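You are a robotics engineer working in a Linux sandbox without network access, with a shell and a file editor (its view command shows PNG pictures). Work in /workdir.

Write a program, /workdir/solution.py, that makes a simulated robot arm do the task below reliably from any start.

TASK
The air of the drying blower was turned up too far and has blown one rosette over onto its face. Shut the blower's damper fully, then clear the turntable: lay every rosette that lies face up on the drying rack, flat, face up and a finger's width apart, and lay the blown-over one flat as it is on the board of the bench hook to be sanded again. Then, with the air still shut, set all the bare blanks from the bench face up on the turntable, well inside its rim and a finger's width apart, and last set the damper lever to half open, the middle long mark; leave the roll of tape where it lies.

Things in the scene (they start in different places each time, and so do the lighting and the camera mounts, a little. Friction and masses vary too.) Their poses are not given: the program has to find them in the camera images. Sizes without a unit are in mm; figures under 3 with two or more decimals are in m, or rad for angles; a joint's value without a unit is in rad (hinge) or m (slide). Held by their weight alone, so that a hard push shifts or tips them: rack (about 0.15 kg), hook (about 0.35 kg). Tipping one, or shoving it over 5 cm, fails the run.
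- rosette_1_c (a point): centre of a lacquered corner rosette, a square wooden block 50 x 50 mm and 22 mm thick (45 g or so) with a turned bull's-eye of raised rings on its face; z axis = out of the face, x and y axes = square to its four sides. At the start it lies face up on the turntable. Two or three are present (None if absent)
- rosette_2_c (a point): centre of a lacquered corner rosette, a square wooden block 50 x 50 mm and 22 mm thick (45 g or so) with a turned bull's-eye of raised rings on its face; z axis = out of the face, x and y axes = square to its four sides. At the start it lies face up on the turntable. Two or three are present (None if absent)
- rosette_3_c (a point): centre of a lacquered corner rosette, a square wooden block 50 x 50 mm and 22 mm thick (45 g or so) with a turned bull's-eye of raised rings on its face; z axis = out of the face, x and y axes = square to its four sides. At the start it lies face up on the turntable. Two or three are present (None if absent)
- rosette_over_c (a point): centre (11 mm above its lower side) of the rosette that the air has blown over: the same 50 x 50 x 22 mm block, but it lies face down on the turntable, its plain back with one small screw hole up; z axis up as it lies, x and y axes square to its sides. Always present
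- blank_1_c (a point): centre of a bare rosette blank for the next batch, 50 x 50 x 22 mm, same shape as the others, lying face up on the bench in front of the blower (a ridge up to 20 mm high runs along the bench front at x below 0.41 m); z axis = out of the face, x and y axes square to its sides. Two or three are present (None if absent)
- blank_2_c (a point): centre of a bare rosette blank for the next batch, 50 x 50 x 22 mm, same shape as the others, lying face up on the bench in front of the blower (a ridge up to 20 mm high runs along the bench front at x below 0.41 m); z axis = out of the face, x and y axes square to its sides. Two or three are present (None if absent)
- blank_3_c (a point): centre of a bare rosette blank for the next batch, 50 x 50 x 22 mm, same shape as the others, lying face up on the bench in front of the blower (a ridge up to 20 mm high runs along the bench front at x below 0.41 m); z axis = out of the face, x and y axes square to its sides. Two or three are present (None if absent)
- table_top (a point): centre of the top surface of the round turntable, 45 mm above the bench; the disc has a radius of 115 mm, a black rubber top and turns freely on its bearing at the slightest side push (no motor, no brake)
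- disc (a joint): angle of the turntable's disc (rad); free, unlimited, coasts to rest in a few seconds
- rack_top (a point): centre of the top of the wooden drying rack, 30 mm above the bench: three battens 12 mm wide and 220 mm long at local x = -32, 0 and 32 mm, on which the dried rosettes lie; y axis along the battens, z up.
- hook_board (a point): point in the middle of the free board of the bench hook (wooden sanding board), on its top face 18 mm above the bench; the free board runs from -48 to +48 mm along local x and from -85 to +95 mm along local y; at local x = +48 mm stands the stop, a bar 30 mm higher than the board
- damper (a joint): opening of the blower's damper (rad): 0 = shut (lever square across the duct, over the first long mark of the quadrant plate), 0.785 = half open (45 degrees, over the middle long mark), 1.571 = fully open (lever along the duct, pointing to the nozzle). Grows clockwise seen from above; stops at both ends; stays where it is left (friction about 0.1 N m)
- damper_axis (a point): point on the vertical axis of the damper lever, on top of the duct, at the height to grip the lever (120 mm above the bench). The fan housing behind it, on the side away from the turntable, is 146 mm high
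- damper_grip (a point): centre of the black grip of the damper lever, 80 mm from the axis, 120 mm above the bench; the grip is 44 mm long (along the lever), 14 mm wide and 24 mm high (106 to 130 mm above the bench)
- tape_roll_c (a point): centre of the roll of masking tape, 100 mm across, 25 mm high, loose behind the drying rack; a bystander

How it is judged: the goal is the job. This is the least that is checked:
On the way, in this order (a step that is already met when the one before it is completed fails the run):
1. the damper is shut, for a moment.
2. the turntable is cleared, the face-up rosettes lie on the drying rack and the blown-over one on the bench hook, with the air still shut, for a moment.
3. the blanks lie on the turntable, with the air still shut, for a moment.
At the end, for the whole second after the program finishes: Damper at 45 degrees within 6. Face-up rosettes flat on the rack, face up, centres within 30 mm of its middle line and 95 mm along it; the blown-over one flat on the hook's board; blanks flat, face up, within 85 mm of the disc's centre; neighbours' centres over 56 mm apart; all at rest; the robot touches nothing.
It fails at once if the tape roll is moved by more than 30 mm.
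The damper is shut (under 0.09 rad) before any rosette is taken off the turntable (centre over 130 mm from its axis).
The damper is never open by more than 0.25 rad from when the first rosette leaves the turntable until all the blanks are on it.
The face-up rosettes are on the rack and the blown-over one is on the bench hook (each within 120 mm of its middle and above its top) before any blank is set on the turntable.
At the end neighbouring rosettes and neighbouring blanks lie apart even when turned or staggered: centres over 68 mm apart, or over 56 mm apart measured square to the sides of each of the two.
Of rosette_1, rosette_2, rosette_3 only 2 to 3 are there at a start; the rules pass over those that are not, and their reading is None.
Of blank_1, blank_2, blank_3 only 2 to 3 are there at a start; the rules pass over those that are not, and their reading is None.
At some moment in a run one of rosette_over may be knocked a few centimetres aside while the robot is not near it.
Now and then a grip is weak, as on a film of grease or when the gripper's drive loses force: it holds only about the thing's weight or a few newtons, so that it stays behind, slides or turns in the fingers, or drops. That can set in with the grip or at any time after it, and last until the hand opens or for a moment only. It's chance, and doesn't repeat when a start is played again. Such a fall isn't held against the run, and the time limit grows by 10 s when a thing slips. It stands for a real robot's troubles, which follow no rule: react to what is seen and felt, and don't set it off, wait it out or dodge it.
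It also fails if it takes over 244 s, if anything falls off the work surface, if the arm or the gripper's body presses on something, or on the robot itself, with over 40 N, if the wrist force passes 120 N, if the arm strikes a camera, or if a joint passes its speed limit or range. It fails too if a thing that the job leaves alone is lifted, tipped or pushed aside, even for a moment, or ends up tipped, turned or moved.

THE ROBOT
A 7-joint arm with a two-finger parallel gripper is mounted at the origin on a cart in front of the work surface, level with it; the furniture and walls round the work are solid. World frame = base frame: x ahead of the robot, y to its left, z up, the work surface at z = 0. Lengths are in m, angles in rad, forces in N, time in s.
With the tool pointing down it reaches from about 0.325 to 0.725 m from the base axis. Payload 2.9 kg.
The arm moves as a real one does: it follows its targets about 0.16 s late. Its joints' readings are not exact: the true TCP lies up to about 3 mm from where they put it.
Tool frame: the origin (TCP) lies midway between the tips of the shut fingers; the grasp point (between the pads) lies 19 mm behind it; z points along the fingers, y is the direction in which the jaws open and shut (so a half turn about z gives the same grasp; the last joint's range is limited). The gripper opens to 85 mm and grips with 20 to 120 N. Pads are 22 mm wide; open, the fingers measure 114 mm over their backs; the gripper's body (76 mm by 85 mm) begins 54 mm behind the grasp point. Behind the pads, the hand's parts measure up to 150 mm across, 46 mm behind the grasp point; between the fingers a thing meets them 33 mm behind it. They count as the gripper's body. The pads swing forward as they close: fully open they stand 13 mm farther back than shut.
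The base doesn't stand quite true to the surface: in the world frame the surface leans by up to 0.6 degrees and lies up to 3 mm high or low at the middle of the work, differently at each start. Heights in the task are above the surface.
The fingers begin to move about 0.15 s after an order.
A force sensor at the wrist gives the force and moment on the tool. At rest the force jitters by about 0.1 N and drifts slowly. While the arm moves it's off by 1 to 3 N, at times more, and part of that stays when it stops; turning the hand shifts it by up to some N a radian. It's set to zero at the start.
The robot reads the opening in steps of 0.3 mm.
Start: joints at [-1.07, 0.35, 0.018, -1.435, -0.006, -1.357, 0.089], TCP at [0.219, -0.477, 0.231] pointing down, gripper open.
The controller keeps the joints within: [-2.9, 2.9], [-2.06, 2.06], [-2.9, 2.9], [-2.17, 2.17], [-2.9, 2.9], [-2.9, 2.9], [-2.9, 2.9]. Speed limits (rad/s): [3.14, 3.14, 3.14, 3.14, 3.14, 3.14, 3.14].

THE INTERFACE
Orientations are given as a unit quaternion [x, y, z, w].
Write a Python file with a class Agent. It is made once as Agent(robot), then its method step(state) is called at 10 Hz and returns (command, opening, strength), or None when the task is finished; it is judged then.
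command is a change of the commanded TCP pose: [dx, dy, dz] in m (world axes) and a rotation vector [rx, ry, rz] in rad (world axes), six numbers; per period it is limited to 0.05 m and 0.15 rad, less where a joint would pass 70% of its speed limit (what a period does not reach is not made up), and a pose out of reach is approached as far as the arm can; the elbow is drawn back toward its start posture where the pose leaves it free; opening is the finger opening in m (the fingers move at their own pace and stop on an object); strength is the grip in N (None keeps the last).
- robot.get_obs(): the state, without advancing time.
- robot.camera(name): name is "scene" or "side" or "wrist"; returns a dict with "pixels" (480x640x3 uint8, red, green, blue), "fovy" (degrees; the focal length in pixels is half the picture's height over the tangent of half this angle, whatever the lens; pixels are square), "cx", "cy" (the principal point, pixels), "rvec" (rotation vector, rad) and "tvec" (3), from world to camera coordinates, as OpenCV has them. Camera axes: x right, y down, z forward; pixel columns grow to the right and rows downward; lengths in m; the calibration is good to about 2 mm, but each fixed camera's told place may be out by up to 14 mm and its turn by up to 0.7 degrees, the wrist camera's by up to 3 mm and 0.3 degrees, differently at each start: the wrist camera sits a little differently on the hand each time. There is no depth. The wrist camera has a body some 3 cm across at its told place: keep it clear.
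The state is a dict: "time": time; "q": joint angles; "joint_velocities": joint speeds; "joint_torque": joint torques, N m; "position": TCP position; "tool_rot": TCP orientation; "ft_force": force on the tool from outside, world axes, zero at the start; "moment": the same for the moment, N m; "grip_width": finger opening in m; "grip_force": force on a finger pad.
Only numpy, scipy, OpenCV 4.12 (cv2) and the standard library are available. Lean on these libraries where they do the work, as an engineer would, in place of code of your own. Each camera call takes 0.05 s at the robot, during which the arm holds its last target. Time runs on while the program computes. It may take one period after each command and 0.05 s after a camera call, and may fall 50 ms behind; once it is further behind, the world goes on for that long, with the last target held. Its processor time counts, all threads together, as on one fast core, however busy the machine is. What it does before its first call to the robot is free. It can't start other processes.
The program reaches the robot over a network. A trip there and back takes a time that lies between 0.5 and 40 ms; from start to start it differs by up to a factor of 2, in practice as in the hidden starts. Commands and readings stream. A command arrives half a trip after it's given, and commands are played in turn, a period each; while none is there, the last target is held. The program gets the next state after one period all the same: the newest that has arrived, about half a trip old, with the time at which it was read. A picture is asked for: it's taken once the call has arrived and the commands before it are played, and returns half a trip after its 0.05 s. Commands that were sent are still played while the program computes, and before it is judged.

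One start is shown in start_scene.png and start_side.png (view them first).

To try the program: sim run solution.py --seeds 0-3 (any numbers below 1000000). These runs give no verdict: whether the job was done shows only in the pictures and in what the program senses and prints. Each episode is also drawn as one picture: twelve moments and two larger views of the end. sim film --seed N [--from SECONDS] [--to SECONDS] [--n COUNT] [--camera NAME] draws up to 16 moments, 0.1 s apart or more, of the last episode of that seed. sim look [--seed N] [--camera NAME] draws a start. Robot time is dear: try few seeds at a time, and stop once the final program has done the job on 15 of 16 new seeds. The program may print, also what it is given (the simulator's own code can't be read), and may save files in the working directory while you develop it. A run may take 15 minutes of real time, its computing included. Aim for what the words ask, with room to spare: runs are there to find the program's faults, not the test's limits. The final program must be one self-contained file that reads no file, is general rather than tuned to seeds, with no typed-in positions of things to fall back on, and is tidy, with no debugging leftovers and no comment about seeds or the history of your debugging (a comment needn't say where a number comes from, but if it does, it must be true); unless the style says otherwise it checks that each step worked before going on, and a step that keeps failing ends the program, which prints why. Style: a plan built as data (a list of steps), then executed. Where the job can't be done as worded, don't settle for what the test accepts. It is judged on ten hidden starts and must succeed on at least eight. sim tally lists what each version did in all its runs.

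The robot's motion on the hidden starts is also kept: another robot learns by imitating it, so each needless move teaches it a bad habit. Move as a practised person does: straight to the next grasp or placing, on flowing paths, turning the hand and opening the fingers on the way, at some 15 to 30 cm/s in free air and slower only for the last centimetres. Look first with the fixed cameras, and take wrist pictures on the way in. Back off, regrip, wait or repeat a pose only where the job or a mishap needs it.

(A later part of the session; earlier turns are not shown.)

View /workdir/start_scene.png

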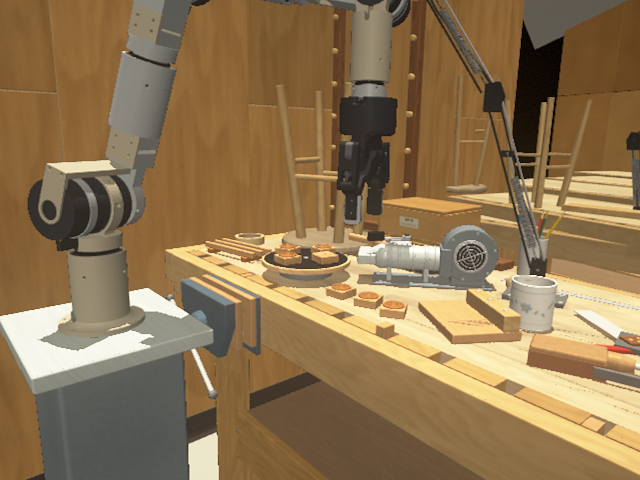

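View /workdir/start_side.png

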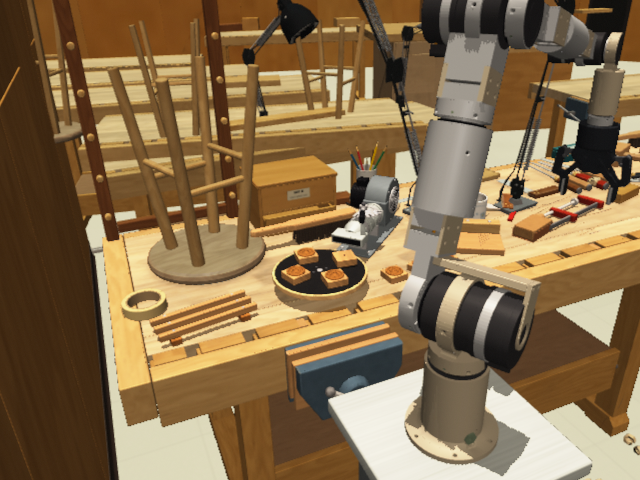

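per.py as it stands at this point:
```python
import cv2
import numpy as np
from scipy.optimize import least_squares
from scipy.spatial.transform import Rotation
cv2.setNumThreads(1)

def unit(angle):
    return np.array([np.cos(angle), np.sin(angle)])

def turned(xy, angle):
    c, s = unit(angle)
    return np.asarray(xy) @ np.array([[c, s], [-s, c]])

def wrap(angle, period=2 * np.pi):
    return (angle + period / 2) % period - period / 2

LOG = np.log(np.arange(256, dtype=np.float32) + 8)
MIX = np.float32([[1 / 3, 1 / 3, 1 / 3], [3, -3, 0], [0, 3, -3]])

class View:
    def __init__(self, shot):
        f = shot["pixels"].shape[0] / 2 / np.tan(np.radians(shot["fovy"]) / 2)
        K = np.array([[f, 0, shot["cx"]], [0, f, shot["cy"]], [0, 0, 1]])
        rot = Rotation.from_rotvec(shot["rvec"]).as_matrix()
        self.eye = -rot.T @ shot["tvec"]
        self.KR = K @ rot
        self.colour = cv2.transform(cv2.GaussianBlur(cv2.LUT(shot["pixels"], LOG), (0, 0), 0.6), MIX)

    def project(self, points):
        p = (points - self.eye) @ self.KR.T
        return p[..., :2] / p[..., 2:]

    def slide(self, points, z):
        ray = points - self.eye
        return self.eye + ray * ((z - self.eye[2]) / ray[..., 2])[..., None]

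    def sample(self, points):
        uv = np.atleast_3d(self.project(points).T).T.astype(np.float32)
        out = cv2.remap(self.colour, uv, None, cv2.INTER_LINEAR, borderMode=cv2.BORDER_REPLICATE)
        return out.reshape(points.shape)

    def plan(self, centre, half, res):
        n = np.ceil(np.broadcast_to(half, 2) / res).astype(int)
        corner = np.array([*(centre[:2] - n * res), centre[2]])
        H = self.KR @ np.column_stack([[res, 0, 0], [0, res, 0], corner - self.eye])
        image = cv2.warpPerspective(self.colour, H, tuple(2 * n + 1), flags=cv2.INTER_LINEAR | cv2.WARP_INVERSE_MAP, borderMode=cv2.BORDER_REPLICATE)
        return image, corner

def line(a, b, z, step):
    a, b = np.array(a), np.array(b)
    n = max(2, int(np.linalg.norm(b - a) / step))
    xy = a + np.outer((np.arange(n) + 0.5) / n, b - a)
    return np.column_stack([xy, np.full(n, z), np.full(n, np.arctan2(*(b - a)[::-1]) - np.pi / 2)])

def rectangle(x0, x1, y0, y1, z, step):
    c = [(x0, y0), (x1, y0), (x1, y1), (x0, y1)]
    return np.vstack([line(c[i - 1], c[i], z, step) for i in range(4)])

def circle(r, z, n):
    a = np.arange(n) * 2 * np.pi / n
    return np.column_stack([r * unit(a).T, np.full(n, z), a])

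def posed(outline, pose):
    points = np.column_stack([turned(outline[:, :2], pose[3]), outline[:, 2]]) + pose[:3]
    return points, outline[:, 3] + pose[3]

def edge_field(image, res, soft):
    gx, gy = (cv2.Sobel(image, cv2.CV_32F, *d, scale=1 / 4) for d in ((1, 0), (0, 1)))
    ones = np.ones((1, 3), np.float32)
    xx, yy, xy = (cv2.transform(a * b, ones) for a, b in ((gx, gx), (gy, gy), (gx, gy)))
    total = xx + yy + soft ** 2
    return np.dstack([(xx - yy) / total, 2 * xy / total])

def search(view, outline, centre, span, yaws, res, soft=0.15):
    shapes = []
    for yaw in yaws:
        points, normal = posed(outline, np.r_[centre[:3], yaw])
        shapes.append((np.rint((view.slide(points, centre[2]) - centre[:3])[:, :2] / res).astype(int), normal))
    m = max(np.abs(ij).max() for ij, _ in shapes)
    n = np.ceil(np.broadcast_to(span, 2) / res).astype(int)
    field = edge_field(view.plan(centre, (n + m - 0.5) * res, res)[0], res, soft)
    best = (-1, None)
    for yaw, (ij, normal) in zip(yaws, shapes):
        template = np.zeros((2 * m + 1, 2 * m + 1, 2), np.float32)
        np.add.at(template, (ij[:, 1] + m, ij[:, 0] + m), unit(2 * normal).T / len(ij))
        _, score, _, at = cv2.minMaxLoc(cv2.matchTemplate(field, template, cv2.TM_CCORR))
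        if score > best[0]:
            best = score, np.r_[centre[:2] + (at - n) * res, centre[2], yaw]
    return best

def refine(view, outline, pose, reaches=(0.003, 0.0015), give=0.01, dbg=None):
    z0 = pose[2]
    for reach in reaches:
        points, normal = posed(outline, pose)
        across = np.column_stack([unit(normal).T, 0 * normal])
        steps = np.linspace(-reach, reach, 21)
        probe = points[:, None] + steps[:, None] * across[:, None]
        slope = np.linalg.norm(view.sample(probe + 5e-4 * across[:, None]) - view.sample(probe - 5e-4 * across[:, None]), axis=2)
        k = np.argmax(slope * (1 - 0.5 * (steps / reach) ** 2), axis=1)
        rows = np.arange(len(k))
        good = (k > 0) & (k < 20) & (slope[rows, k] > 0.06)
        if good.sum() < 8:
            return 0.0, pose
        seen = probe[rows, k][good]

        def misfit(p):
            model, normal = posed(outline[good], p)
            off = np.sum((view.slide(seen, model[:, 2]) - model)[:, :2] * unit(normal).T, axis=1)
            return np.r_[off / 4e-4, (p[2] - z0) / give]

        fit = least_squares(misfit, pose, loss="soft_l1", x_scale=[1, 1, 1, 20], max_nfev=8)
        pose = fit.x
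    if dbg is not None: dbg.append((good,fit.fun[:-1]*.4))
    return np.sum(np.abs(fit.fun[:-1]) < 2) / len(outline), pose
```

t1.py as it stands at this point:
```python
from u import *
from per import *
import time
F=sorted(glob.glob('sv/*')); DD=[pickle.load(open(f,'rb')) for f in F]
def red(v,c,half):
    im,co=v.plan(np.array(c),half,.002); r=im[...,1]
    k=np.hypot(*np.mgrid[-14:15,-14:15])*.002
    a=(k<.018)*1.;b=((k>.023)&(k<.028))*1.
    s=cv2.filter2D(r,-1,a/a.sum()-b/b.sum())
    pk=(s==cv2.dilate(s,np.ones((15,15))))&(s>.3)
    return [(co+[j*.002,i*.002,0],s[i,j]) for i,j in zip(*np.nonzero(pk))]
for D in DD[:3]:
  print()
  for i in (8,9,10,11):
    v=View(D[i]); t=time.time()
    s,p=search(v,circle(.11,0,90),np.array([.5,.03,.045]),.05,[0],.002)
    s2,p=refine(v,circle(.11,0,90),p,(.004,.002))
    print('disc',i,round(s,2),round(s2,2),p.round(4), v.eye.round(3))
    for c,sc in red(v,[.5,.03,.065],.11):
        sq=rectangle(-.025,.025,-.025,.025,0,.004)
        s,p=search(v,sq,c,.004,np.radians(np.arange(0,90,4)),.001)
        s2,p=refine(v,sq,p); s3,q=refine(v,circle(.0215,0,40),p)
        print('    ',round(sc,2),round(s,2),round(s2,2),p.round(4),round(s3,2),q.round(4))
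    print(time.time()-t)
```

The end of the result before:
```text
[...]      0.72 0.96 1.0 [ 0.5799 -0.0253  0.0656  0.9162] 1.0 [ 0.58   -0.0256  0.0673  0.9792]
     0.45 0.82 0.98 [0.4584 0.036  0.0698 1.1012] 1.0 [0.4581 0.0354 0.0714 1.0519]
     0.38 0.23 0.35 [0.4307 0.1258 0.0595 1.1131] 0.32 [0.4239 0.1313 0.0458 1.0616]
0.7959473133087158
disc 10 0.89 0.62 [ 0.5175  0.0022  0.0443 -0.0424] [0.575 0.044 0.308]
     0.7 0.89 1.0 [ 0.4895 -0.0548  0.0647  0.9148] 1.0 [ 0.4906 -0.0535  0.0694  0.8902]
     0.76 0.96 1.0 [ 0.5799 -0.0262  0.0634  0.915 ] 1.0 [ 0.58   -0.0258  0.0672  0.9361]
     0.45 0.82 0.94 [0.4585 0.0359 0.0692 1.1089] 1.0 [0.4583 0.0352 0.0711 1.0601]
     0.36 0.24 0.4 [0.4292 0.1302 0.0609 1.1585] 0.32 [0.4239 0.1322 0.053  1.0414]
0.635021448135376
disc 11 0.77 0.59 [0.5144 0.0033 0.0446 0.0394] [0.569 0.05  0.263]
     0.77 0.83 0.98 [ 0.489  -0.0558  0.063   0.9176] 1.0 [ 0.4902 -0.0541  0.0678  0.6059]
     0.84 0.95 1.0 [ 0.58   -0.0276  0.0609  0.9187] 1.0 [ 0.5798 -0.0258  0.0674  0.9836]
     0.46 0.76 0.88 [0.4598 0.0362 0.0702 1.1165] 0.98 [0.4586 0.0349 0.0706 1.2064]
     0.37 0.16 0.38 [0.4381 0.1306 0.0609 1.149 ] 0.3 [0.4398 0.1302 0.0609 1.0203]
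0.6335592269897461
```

```bash
cd /workdir; python3 - <<'E'
s=open('per.py').read()
s=s[:s.index("def search")]
s=s.replace('''        self.colour = cv2.transform(cv2.GaussianBlur(cv2.LUT(shot["pixels"], LOG), (0, 0), 0.6), MIX)''','''        self.rgb = cv2.GaussianBlur(shot["pixels"].astype(np.float32) + 8, (3, 3), 0.6)''')
s=s.replace("cv2.remap(self.colour","cv2.remap(self.rgb").replace("warpPerspective(self.colour","warpPerspective(self.rgb").replace("return image, corner","return cv2.transform(cv2.log(image), MIX), corner")
s+='''
def search(view, outline, centre, span, yaws, res, soft=0.15):
    shapes = []
    for yaw in yaws:
        points, normal = posed(outline, np.r_[centre[:3], yaw])
        shapes.append((np.rint((view.slide(points, centre[2]) - centre[:3])[:, :2] / res).astype(int), normal))
    m = max(np.abs(ij).max() for ij, _ in shapes)
    n = np.ceil(np.broadcast_to(span, 2) / res).astype(int)
    field = edge_field(view.plan(centre, (n + m - 0.5) * res, res)[0], res, soft)
    windows = np.lib.stride_tricks.sliding_window_view(field, tuple(2 * n[::-1] + 1), axis=(1, 2))
    best = (-1, None)
    for yaw, (ij, normal) in zip(yaws, shapes):
        weights = np.float32(unit(2 * normal) / len(ij))
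        _, score, _, at = cv2.minMaxLoc(np.tensordot(weights, windows[:, ij[:, 1] + m, ij[:, 0] + m], 2))
        if score > best[0]:
            best = score, np.r_[centre[:2] + (at - n) * res, centre[2], yaw]
    return best

def refine(view, outline, pose, reaches=(0.003, 0.0015), give=0.01):
    pose, z0 = pose.copy(), pose[2]
    for reach in reaches:
        points, normal = posed(outline, pose)
        across = np.column_stack([unit(normal).T, 0 * normal])
        steps = np.linspace(-reach, reach, 21)
        probe = points[:, None] + steps[:, None] * across[:, None]
        outer, inner = (view.sample(probe + d * across[:, None]) for d in (5e-4, -5e-4))
        slope = np.linalg.norm(outer - inner, axis=2) / outer.mean(axis=(1, 2))[:, None]
        k = np.argmax(slope * (1 - 0.5 * (steps / reach) ** 2), axis=1)
        good = (k > 0) & (k < 20) & (slope.max(axis=1) > 0.06)
        n, arm, ray = across[:, :2], points[:, :2] - pose[:2], points - view.eye
        J = np.column_stack([n, -np.sum(n * ray[:, :2], axis=1) / ray[:, 2], arm[:, 0] * n[:, 1] - arm[:, 1] * n[:, 0]])
        prior = np.diag([1e-3, 1e-3, 1e-3 / give, 1e-3])
        change = np.zeros(4)
        for scale in (3e-3, 2e-3, 1e-3, 6e-4, 6e-4):
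            w = good / np.hypot(1, (steps[k] - J @ change) / scale)
            change = np.linalg.lstsq(np.vstack([J * w[:, None], prior]), np.r_[steps[k] * w, prior[:, 2] * (z0 - pose[2])], rcond=None)[0]
        pose += change
    return np.mean(good & (np.abs(steps[k] - J @ change) < 1e-3)), pose
'''
s=s.replace("np.dstack([(xx - yy) / total, 2 * xy / total])","np.stack([(xx - yy) / total, 2 * xy / total])")
open('per.py','w').write(s)
E
cat > t2.py <<'E'
exec(open('t1.py').read().split("for D in DD")[0])
sq=rectangle(-.025,.025,-.025,.025,0,.004)
for D in DD:
  rows=[];t=time.time()
  print()
  for i in (8,9,10,11):
    v=View(D[i]);
    s,p=search(v,circle(.11,0,90),np.array([.5,.03,.045]),.05,[0],.002)
    s2,p=refine(v,circle(.11,0,90),p,(.004,.002))
    out='disc %d %.2f %.2f %s'%(i,s,s2,p[:3].round(4)*1000)
    for c,sc in sorted(red(v,[.5,.03,.065],.11),key=lambda a:-a[0][0])[:2]:
        s,p=search(v,sq,c,.004,np.radians(np.arange(0,90,4)),.001)
        s2,p=refine(v,sq,p); s3,q=refine(v,circle(.0215,0,40),p)
        out+=' | %.2f %s %s'%(s2,p[:3].round(4)*1000,q[:3].round(4)*1000)
    print(out)
  print(time.time()-t)
E
OMP_NUM_THREADS=1 python3 t2.py
```

```text

disc 8 0.71 0.66 [501.1  16.3  43.4] | 0.69 [561.3  24.3  58.5] [563.6  18.6  71.5] | 0.50 [517.  -47.3  70.2] [514.1 -45.5  62.5]
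disc 9 0.86 0.73 [500.8  15.5  42.6] | 1.00 [563.4  20.3  60.3] [563.6  20.5  68. ] | 0.35 [516.9 -35.6  60.9] [516.5 -36.8  59. ]
disc 10 0.82 0.77 [500.9  15.6  42.8] | 1.00 [563.4  19.9  59.3] [563.6  20.2  66.8] | 0.31 [509.9 -42.   65.9] [508.4 -46.   55.2]
disc 11 0.71 0.74 [500.3  16.7  42.4] | 1.00 [563.4  19.3  59.2] [563.5  19.7  66.1] | 0.52 [500.5 -47.   61.6] [504.3 -44.6  68.4]
0.12723517417907715

disc 8 0.75 0.59 [527.6  32.3  43.6] | 1.00 [576.8  -7.5  59.1] [578.2 -10.   69.9] | 1.00 [564.8  84.7  60.8] [566.9  77.7  73.1]
disc 9 0.85 0.73 [526.7  38.1  43.2] | 1.00 [576.8  -6.3  58.4] [576.8  -5.4  67.5] | 1.00 [564.9  85.8  60.3] [565.2  84.5  69.7]
disc 10 0.82 0.69 [521.9  38.   43.4] | 1.00 [576.8  -6.7  58. ] [576.7  -5.5  67. ] | 1.00 [564.8  85.6  59.8] [565.   84.3  69.1]
disc 11 0.65 0.54 [520.9  35.4  41.8] | 1.00 [576.7  -7.4  57.3] [576.4  -5.8  66. ] | 1.00 [564.8  85.1  59.4] [564.8  84.   67.7]
0.1236569881439209

disc 8 0.78 0.70 [519.2   6.9  46. ] | 1.00 [580.2 -27.1  60.6] [581.4 -28.6  70.1] | 1.00 [488.2 -56.1  61.2] [494.  -56.9  74.1]
disc 9 0.88 1.00 [515.8   4.8  40. ] | 1.00 [580.  -27.   59.6] [580.  -24.6  71.4] | 1.00 [488.3 -55.8  61.4] [492.1 -51.9  73.8]
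disc 10 0.89 1.00 [516.    4.4  40.5] | 1.00 [580.1 -27.6  59. ] [579.8 -24.8  70.8] | 1.00 [488.2 -56.4  60.8] [492.1 -52.   73.1]
disc 11 0.77 0.93 [515.9   3.9  40.9] | 1.00 [580.1 -28.3  58.8] [579.6 -24.8  70.1] | 0.98 [488.2 -56.8  61. ] [491.9 -52.1  71.4]
0.11997699737548828

disc 8 0.79 0.64 [525.4  23.5  45.3] | 1.00 [576.1 -11.8  60.7] [577.2 -13.9  69.5] | 1.00 [558.4  78.1  62.2] [559.1  75.5  65.6]
disc 9 0.88 0.74 [524.8  25.2  44.5] | 1.00 [576.  -13.2  60.4] [575.9 -12.2  69.6] | 1.00 [558.5  76.7  61. ] [559.   75.5  70.5]
disc 10 0.86 0.71 [523.8  22.2  43.6] | 1.00 [575.8 -13.4  59.5] [575.7 -12.3  68.5] | 1.00 [558.5  76.6  60. ] [558.8  75.4  69.2]
disc 11 0.76 0.66 [519.1  22.2  42.8] | 1.00 [575.8 -14.4  58.5] [575.5 -12.4  68.2] | 1.00 [558.5  76.   60.2] [558.7  75.1  68.1]
0.12076497077941895

disc 8 0.83 0.96 [523.1  17.3  45.2] | 1.00 [586.9 -16.7  65.4] [587.8 -18.5  75.6] | 1.00 [494.6 -42.1  65.5] [500.1 -43.7  78.1]
disc 9 0.96 1.00 [523.2  15.7  43.6] | 1.00 [586.8 -16.6  63.6] [586.5 -15.   74.3] | 1.00 [495.  -42.3  65.4] [498.2 -39.3  76.7]
disc 10 0.95 1.00 [523.3  15.3  43.9] | 1.00 [586.8 -17.   63.4] [586.4 -15.1  74. ] | 1.00 [494.9 -42.7  65. ] [498.1 -39.2  76.6]
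disc 11 0.85 0.94 [523.3  14.6  44.5] | 1.00 [586.9 -18.   62.6] [586.1 -15.3  73.1] | 1.00 [494.7 -43.4  64.4] [498.2 -39.3  75.6]
0.12251162528991699

disc 8 0.84 0.92 [529.1  48.   42.9] | 1.00 [587.4  11.8  62.8] [588.4   8.5  74.3] | 1.00 [563.2 104.   65.1] [565.1  96.9  75.7]
disc 9 0.87 1.00 [528.5  46.6  41.4] | 1.00 [586.8  11.6  61.5] [586.6  12.4  71.8] | 1.00 [562.5 104.2  63.4] [563.1 102.1  74.1]
disc 10 0.87 0.99 [528.7  46.4  41.6] | 1.00 [586.9  11.4  61.8] [586.5  12.2  71.1] | 1.00 [562.7 103.8  63.6] [563.1 101.8  74. ]
disc 11 0.67 0.82 [528.8  45.9  42.3] | 1.00 [587.   10.8  61.3] [586.4  11.9  70.1] | 1.00 [562.9 103.5  63.1] [563.  101.6  72. ]
0.1233828067779541
```

```bash
cd /workdir; cat > t3.py <<'E'
exec(open('t1.py').read().split("for D in DD")[0])
RACK=np.vstack([rectangle(x-.006,x+.006,-.11,.11,0,.012) for x in (-.032,0,.032)])
HOOK=np.vstack([line((-.048,-.085),(-.048,.095),0,.006),line((-.048,-.085),(.048,-.085),0,.006),line((-.048,.095),(.048,.095),0,.006)])
def loc(c,p,h=.14,res=.0005):
    g=np.arange(-h,h,res);X,Y=np.meshgrid(g,g);P=np.dstack([turned(np.dstack([X,-Y]),p[3])+p[:2],X*0+p[2]])
    im=cv2.remap(c['pixels'],proj(c,P).astype(np.float32),None,cv2.INTER_CUBIC)
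    for k in range(0,len(g),40): im[k,::4]=(0,0,255);im[::4,k]=(0,0,255)
    return im
a=[];b=[]
for D in DD:
    v=View(D[13]);s,p=search(v,RACK,np.array([.46,.35,.03]),.05,np.radians(np.arange(-10,30,2)),.002);s2,p=refine(v,RACK,p);print(s,s2,p);a.append(loc(D[13],p))
    v=View(D[3]);s,p=search(v,HOOK,np.array([.53,-.4,.018]),.05,np.radians(np.arange(-60,-10,2)),.002);s2,p=refine(v,HOOK,p);print('   h',s,s2,p);b.append(loc(D[3],p))
save('o.png',np.vstack([np.hstack(a[:3]),np.hstack(b[:3]),np.hstack(b[3:])]))
E
python3 t3.py
```

View /workdir/o.png

```text
0.7832136750221252 0.95 [0.49992396 0.32467955 0.02510101 0.31225118]
   h 0.6921445727348328 0.9193548387096774 [ 0.52779539 -0.42727365  0.01128983 -0.59932093]
0.7881178855895996 0.8833333333333333 [0.47514807 0.34480572 0.02791007 0.19945789]
   h 0.6946629285812378 0.967741935483871 [ 0.53419136 -0.44672491  0.01095256 -0.73004001]
0.7998283505439758 0.95 [0.46341991 0.33936566 0.02726268 0.27613022]
   h 0.8064592480659485 0.9516129032258065 [ 0.54514771 -0.43787105  0.01604473 -0.70167725]
0.8459143042564392 0.9833333333333333 [0.49056926 0.31786715 0.02739888 0.1299825 ]
   h 0.6341202259063721 0.9838709677419355 [ 0.52383969 -0.44783667  0.0089987  -0.59955852]
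0.7675289511680603 0.925 [0.50314581 0.34568034 0.03080939 0.09078221]
   h 0.8542275428771973 0.9838709677419355 [ 0.53397404 -0.4275721   0.01790206 -0.75424519]
0.8507641553878784 0.9416666666666667 [0.50049561 0.33654232 0.03061089 0.10098593]
   h 0.7672309279441833 1.0 [ 0.5461962  -0.43513672  0.01243139 -0.62946029]
```

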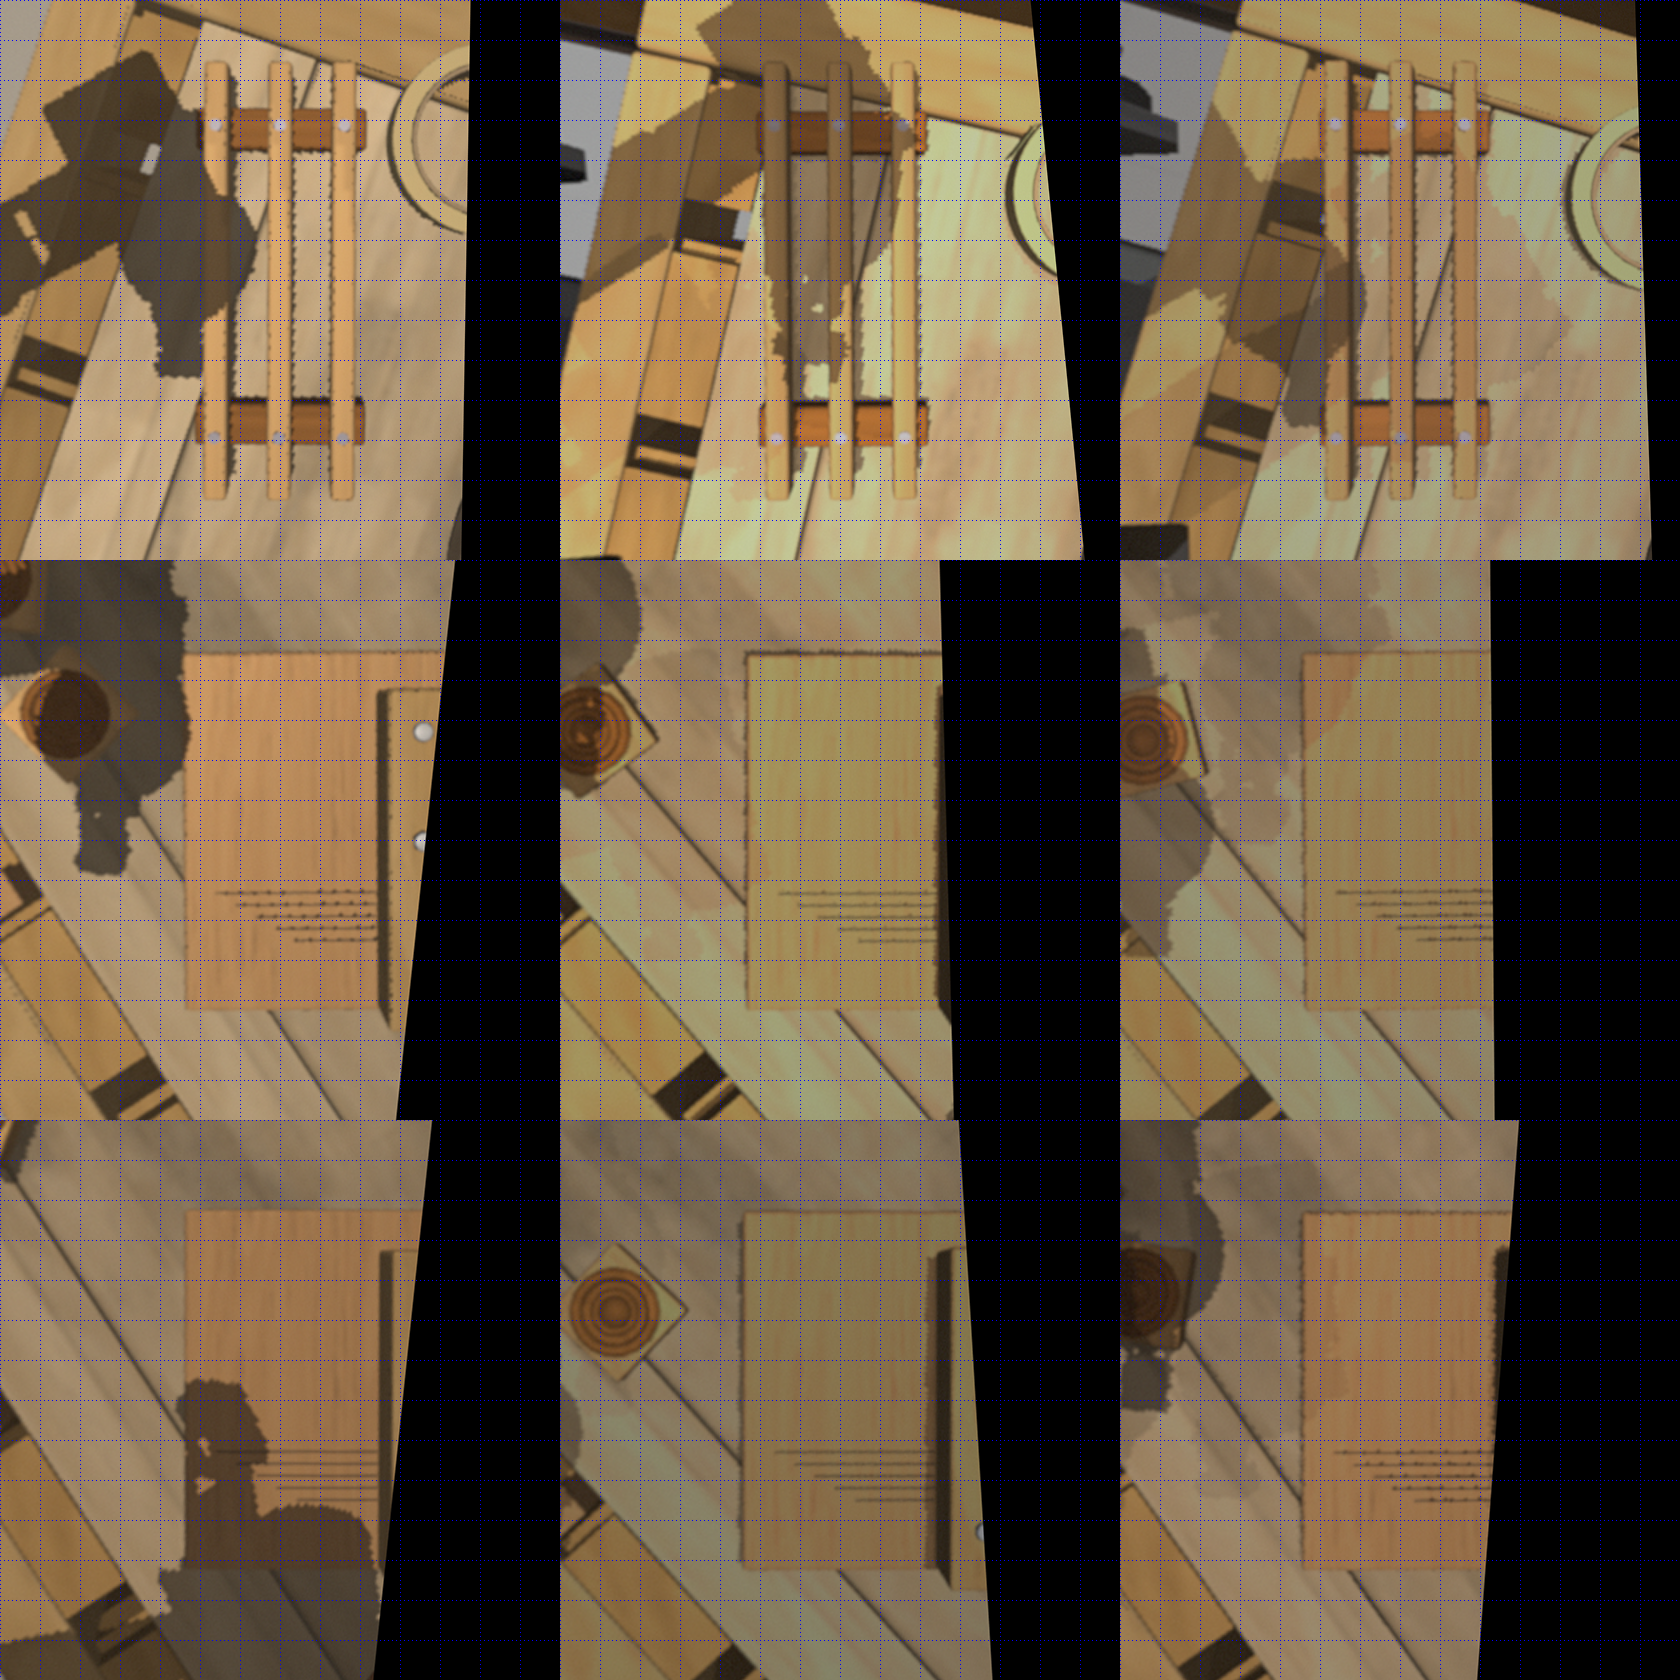

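```bash
cd /workdir; cat > t4.py <<'E'
exec(open('t1.py').read().split("for D in DD")[0])
np.set_printoptions(precision=3,suppress=True)
RACK=np.vstack([rectangle(x-.006,x+.006,-.11,.11,0,.015) for x in (-.032,0,.032)])
HOOK=np.vstack([line((-.048,-.085),(-.048,.095),0,.008),line((-.048,-.085),(.048,-.085),0,.008),line((-.048,.095),(.048,.095),0,.008),line((.048,-.085),(.048,.072),0,.008),line((.048,-.085),(.048,.072),0.03,.008)])
def lever(v,c):
    res=.002
    im,co=v.plan(np.r_[c[:2],.118],.11,res); l=np.ascontiguousarray(im[...,0])
    g=np.dstack(np.meshgrid(*[np.arange(-16,17)*res]*2)); best=[]
    for a in np.radians(np.arange(0,180,10)):
        x,y=turned(g,-a).transpose(2,0,1); d=np.hypot(np.maximum(abs(x)-.015,0),y)
        i,o=(d<.007)*1.,((d>.009)&(d<.016))*1.
        s=cv2.filter2D(l,-1,o/o.sum()-i/i.sum()); _,m,_,at=cv2.minMaxLoc(s); best.append((m,a,*(co[:2]+np.array(at)*res)))
    return np.array(max(best))
for D in DD:
    sc,sd=View(D[0]),View(D[1]);t=time.time()
    print()
    for v in (sc,sd):
        s,p=search(v,circle(.109,0,60),np.array([.52,0,.045]),(.2,.55),[0],.004,.5);print('disc',round(s,2),p,time.time()-t)
    disc=p
    s,p=search(sd,RACK,np.array([.52,0,.03]),(.15,.55),np.radians(np.arange(-90,90,5)),.004,.3);print('rack',round(s,2),p,time.time()-t)
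    s,p=search(sc,HOOK,np.array([.52,0,.018]),(.15,.55),np.radians(np.arange(-90,90,5)),.004);print('hook',round(s,2),p,time.time()-t)
    m=1
    for v in (sc,sd):
        im,co=v.plan(np.r_[disc[:2],.075],.3,.005); m=m*(np.abs(im[...,1]+im[...,2])<.6)*(im[...,0]>4.4)
    xy=np.argwhere(m)[:,::-1]*.005+co[:2]; r=np.linalg.norm(xy-disc[:2],axis=1);xy=xy[(r>.13)&(r<.27)]
    print('blower',len(xy),np.median(xy,0))
    for i in (3,4,5,6,7): print('   lever',lever(View(D[i]),np.median(xy,0)))
E
OMP_NUM_THREADS=1 python3 t4.py
```

```text

disc 0.4 [ 0.472 -0.004  0.045  0.   ] 0.7543857097625732
disc 0.61 [0.504 0.012 0.045 0.   ] 0.7689266204833984
rack 0.63 [0.504 0.324 0.03  0.349] 1.3299510478973389
hook 0.64 [ 0.504 -0.436  0.018 -0.611] 1.5481798648834229
blower 670 [ 0.599 -0.173]
   lever [ 1.097  2.443  0.597 -0.147]
   lever [ 0.914  2.443  0.597 -0.143]
   lever [ 0.988  2.443  0.597 -0.141]
   lever [ 1.004  2.443  0.597 -0.141]
   lever [ 0.999  2.443  0.599 -0.141]

disc 0.39 [0.508 0.024 0.045 0.   ] 0.01058816909790039
disc 0.68 [0.524 0.036 0.045 0.   ] 0.018697738647460938
rack 0.68 [0.46  0.348 0.03  0.175] 0.34162163734436035
hook 0.72 [ 0.516 -0.456  0.018 -0.698] 0.5068707466125488
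blower 505 [ 0.624 -0.144]
   lever [ 1.219  2.793  0.606 -0.158]
   lever [ 1.     1.92   0.706 -0.194]
   lever [ 1.169  2.793  0.606 -0.148]
   lever [ 1.155  2.793  0.606 -0.148]
   lever [ 1.19   2.793  0.606 -0.148]

disc 0.44 [0.516 0.024 0.045 0.   ] 0.007842063903808594
disc 0.52 [0.5   0.008 0.045 0.   ] 0.01546025276184082
rack 0.57 [0.444 0.344 0.03  0.262] 0.42980313301086426
hook 0.73 [ 0.548 -0.428  0.018 -0.698] 0.6310100555419922
blower 701 [ 0.6   -0.162]
   lever [ 1.28   2.967  0.61  -0.166]
   lever [ 1.135  2.793  0.61  -0.16 ]
   lever [ 0.93   2.793  0.608 -0.16 ]
   lever [ 1.069  1.571  0.71  -0.08 ]
   lever [ 1.094  1.571  0.71  -0.076]

disc 0.39 [0.52  0.04  0.045 0.   ] 0.010692596435546875
disc 0.67 [0.536 0.036 0.045 0.   ] 0.019013404846191406
rack 0.5 [0.512 0.332 0.03  0.087] 0.3517625331878662
hook 0.62 [ 0.508 -0.448  0.018 -0.611] 0.5820634365081787
blower 642 [ 0.626 -0.144]
   lever [ 1.394  2.618  0.594 -0.16 ]
   lever [ 1.307  2.618  0.596 -0.152]
   lever [ 1.012  2.618  0.592 -0.15 ]
   lever [ 1.366  2.618  0.592 -0.15 ]
   lever [ 1.178  2.618  0.594 -0.15 ]

disc 0.31 [0.548 0.06  0.045 0.   ] 0.007887125015258789
disc 0.62 [0.548 0.012 0.045 0.   ] 0.015578508377075195
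rack 0.59 [0.512 0.352 0.03  0.087] 0.5025057792663574
hook 0.64 [ 0.556 -0.404  0.018 -0.785] 0.6942915916442871
blower 952 [ 0.623 -0.168]
   lever [ 1.033  2.443  0.611 -0.142]
   lever [ 1.251  2.443  0.611 -0.138]
   lever [ 1.296  2.443  0.609 -0.138]
   lever [ 1.305  2.443  0.609 -0.138]
   lever [ 1.327  2.443  0.609 -0.138]

disc 0.35 [0.524 0.04  0.045 0.   ] 0.007550954818725586
disc 0.62 [0.532 0.056 0.045 0.   ] 0.0157930850982666
rack 0.71 [0.488 0.352 0.03  0.087] 0.35578083992004395
hook 0.64 [ 0.524 -0.448  0.018 -0.611] 0.544318675994873
blower 631 [ 0.612 -0.144]
   lever [ 0.882  0.873  0.624 -0.114]
   lever [ 1.098  2.443  0.614 -0.118]
   lever [ 1.247  2.443  0.614 -0.116]
   lever [ 1.217  2.443  0.616 -0.116]
   lever [ 1.251  2.443  0.614 -0.116]
```

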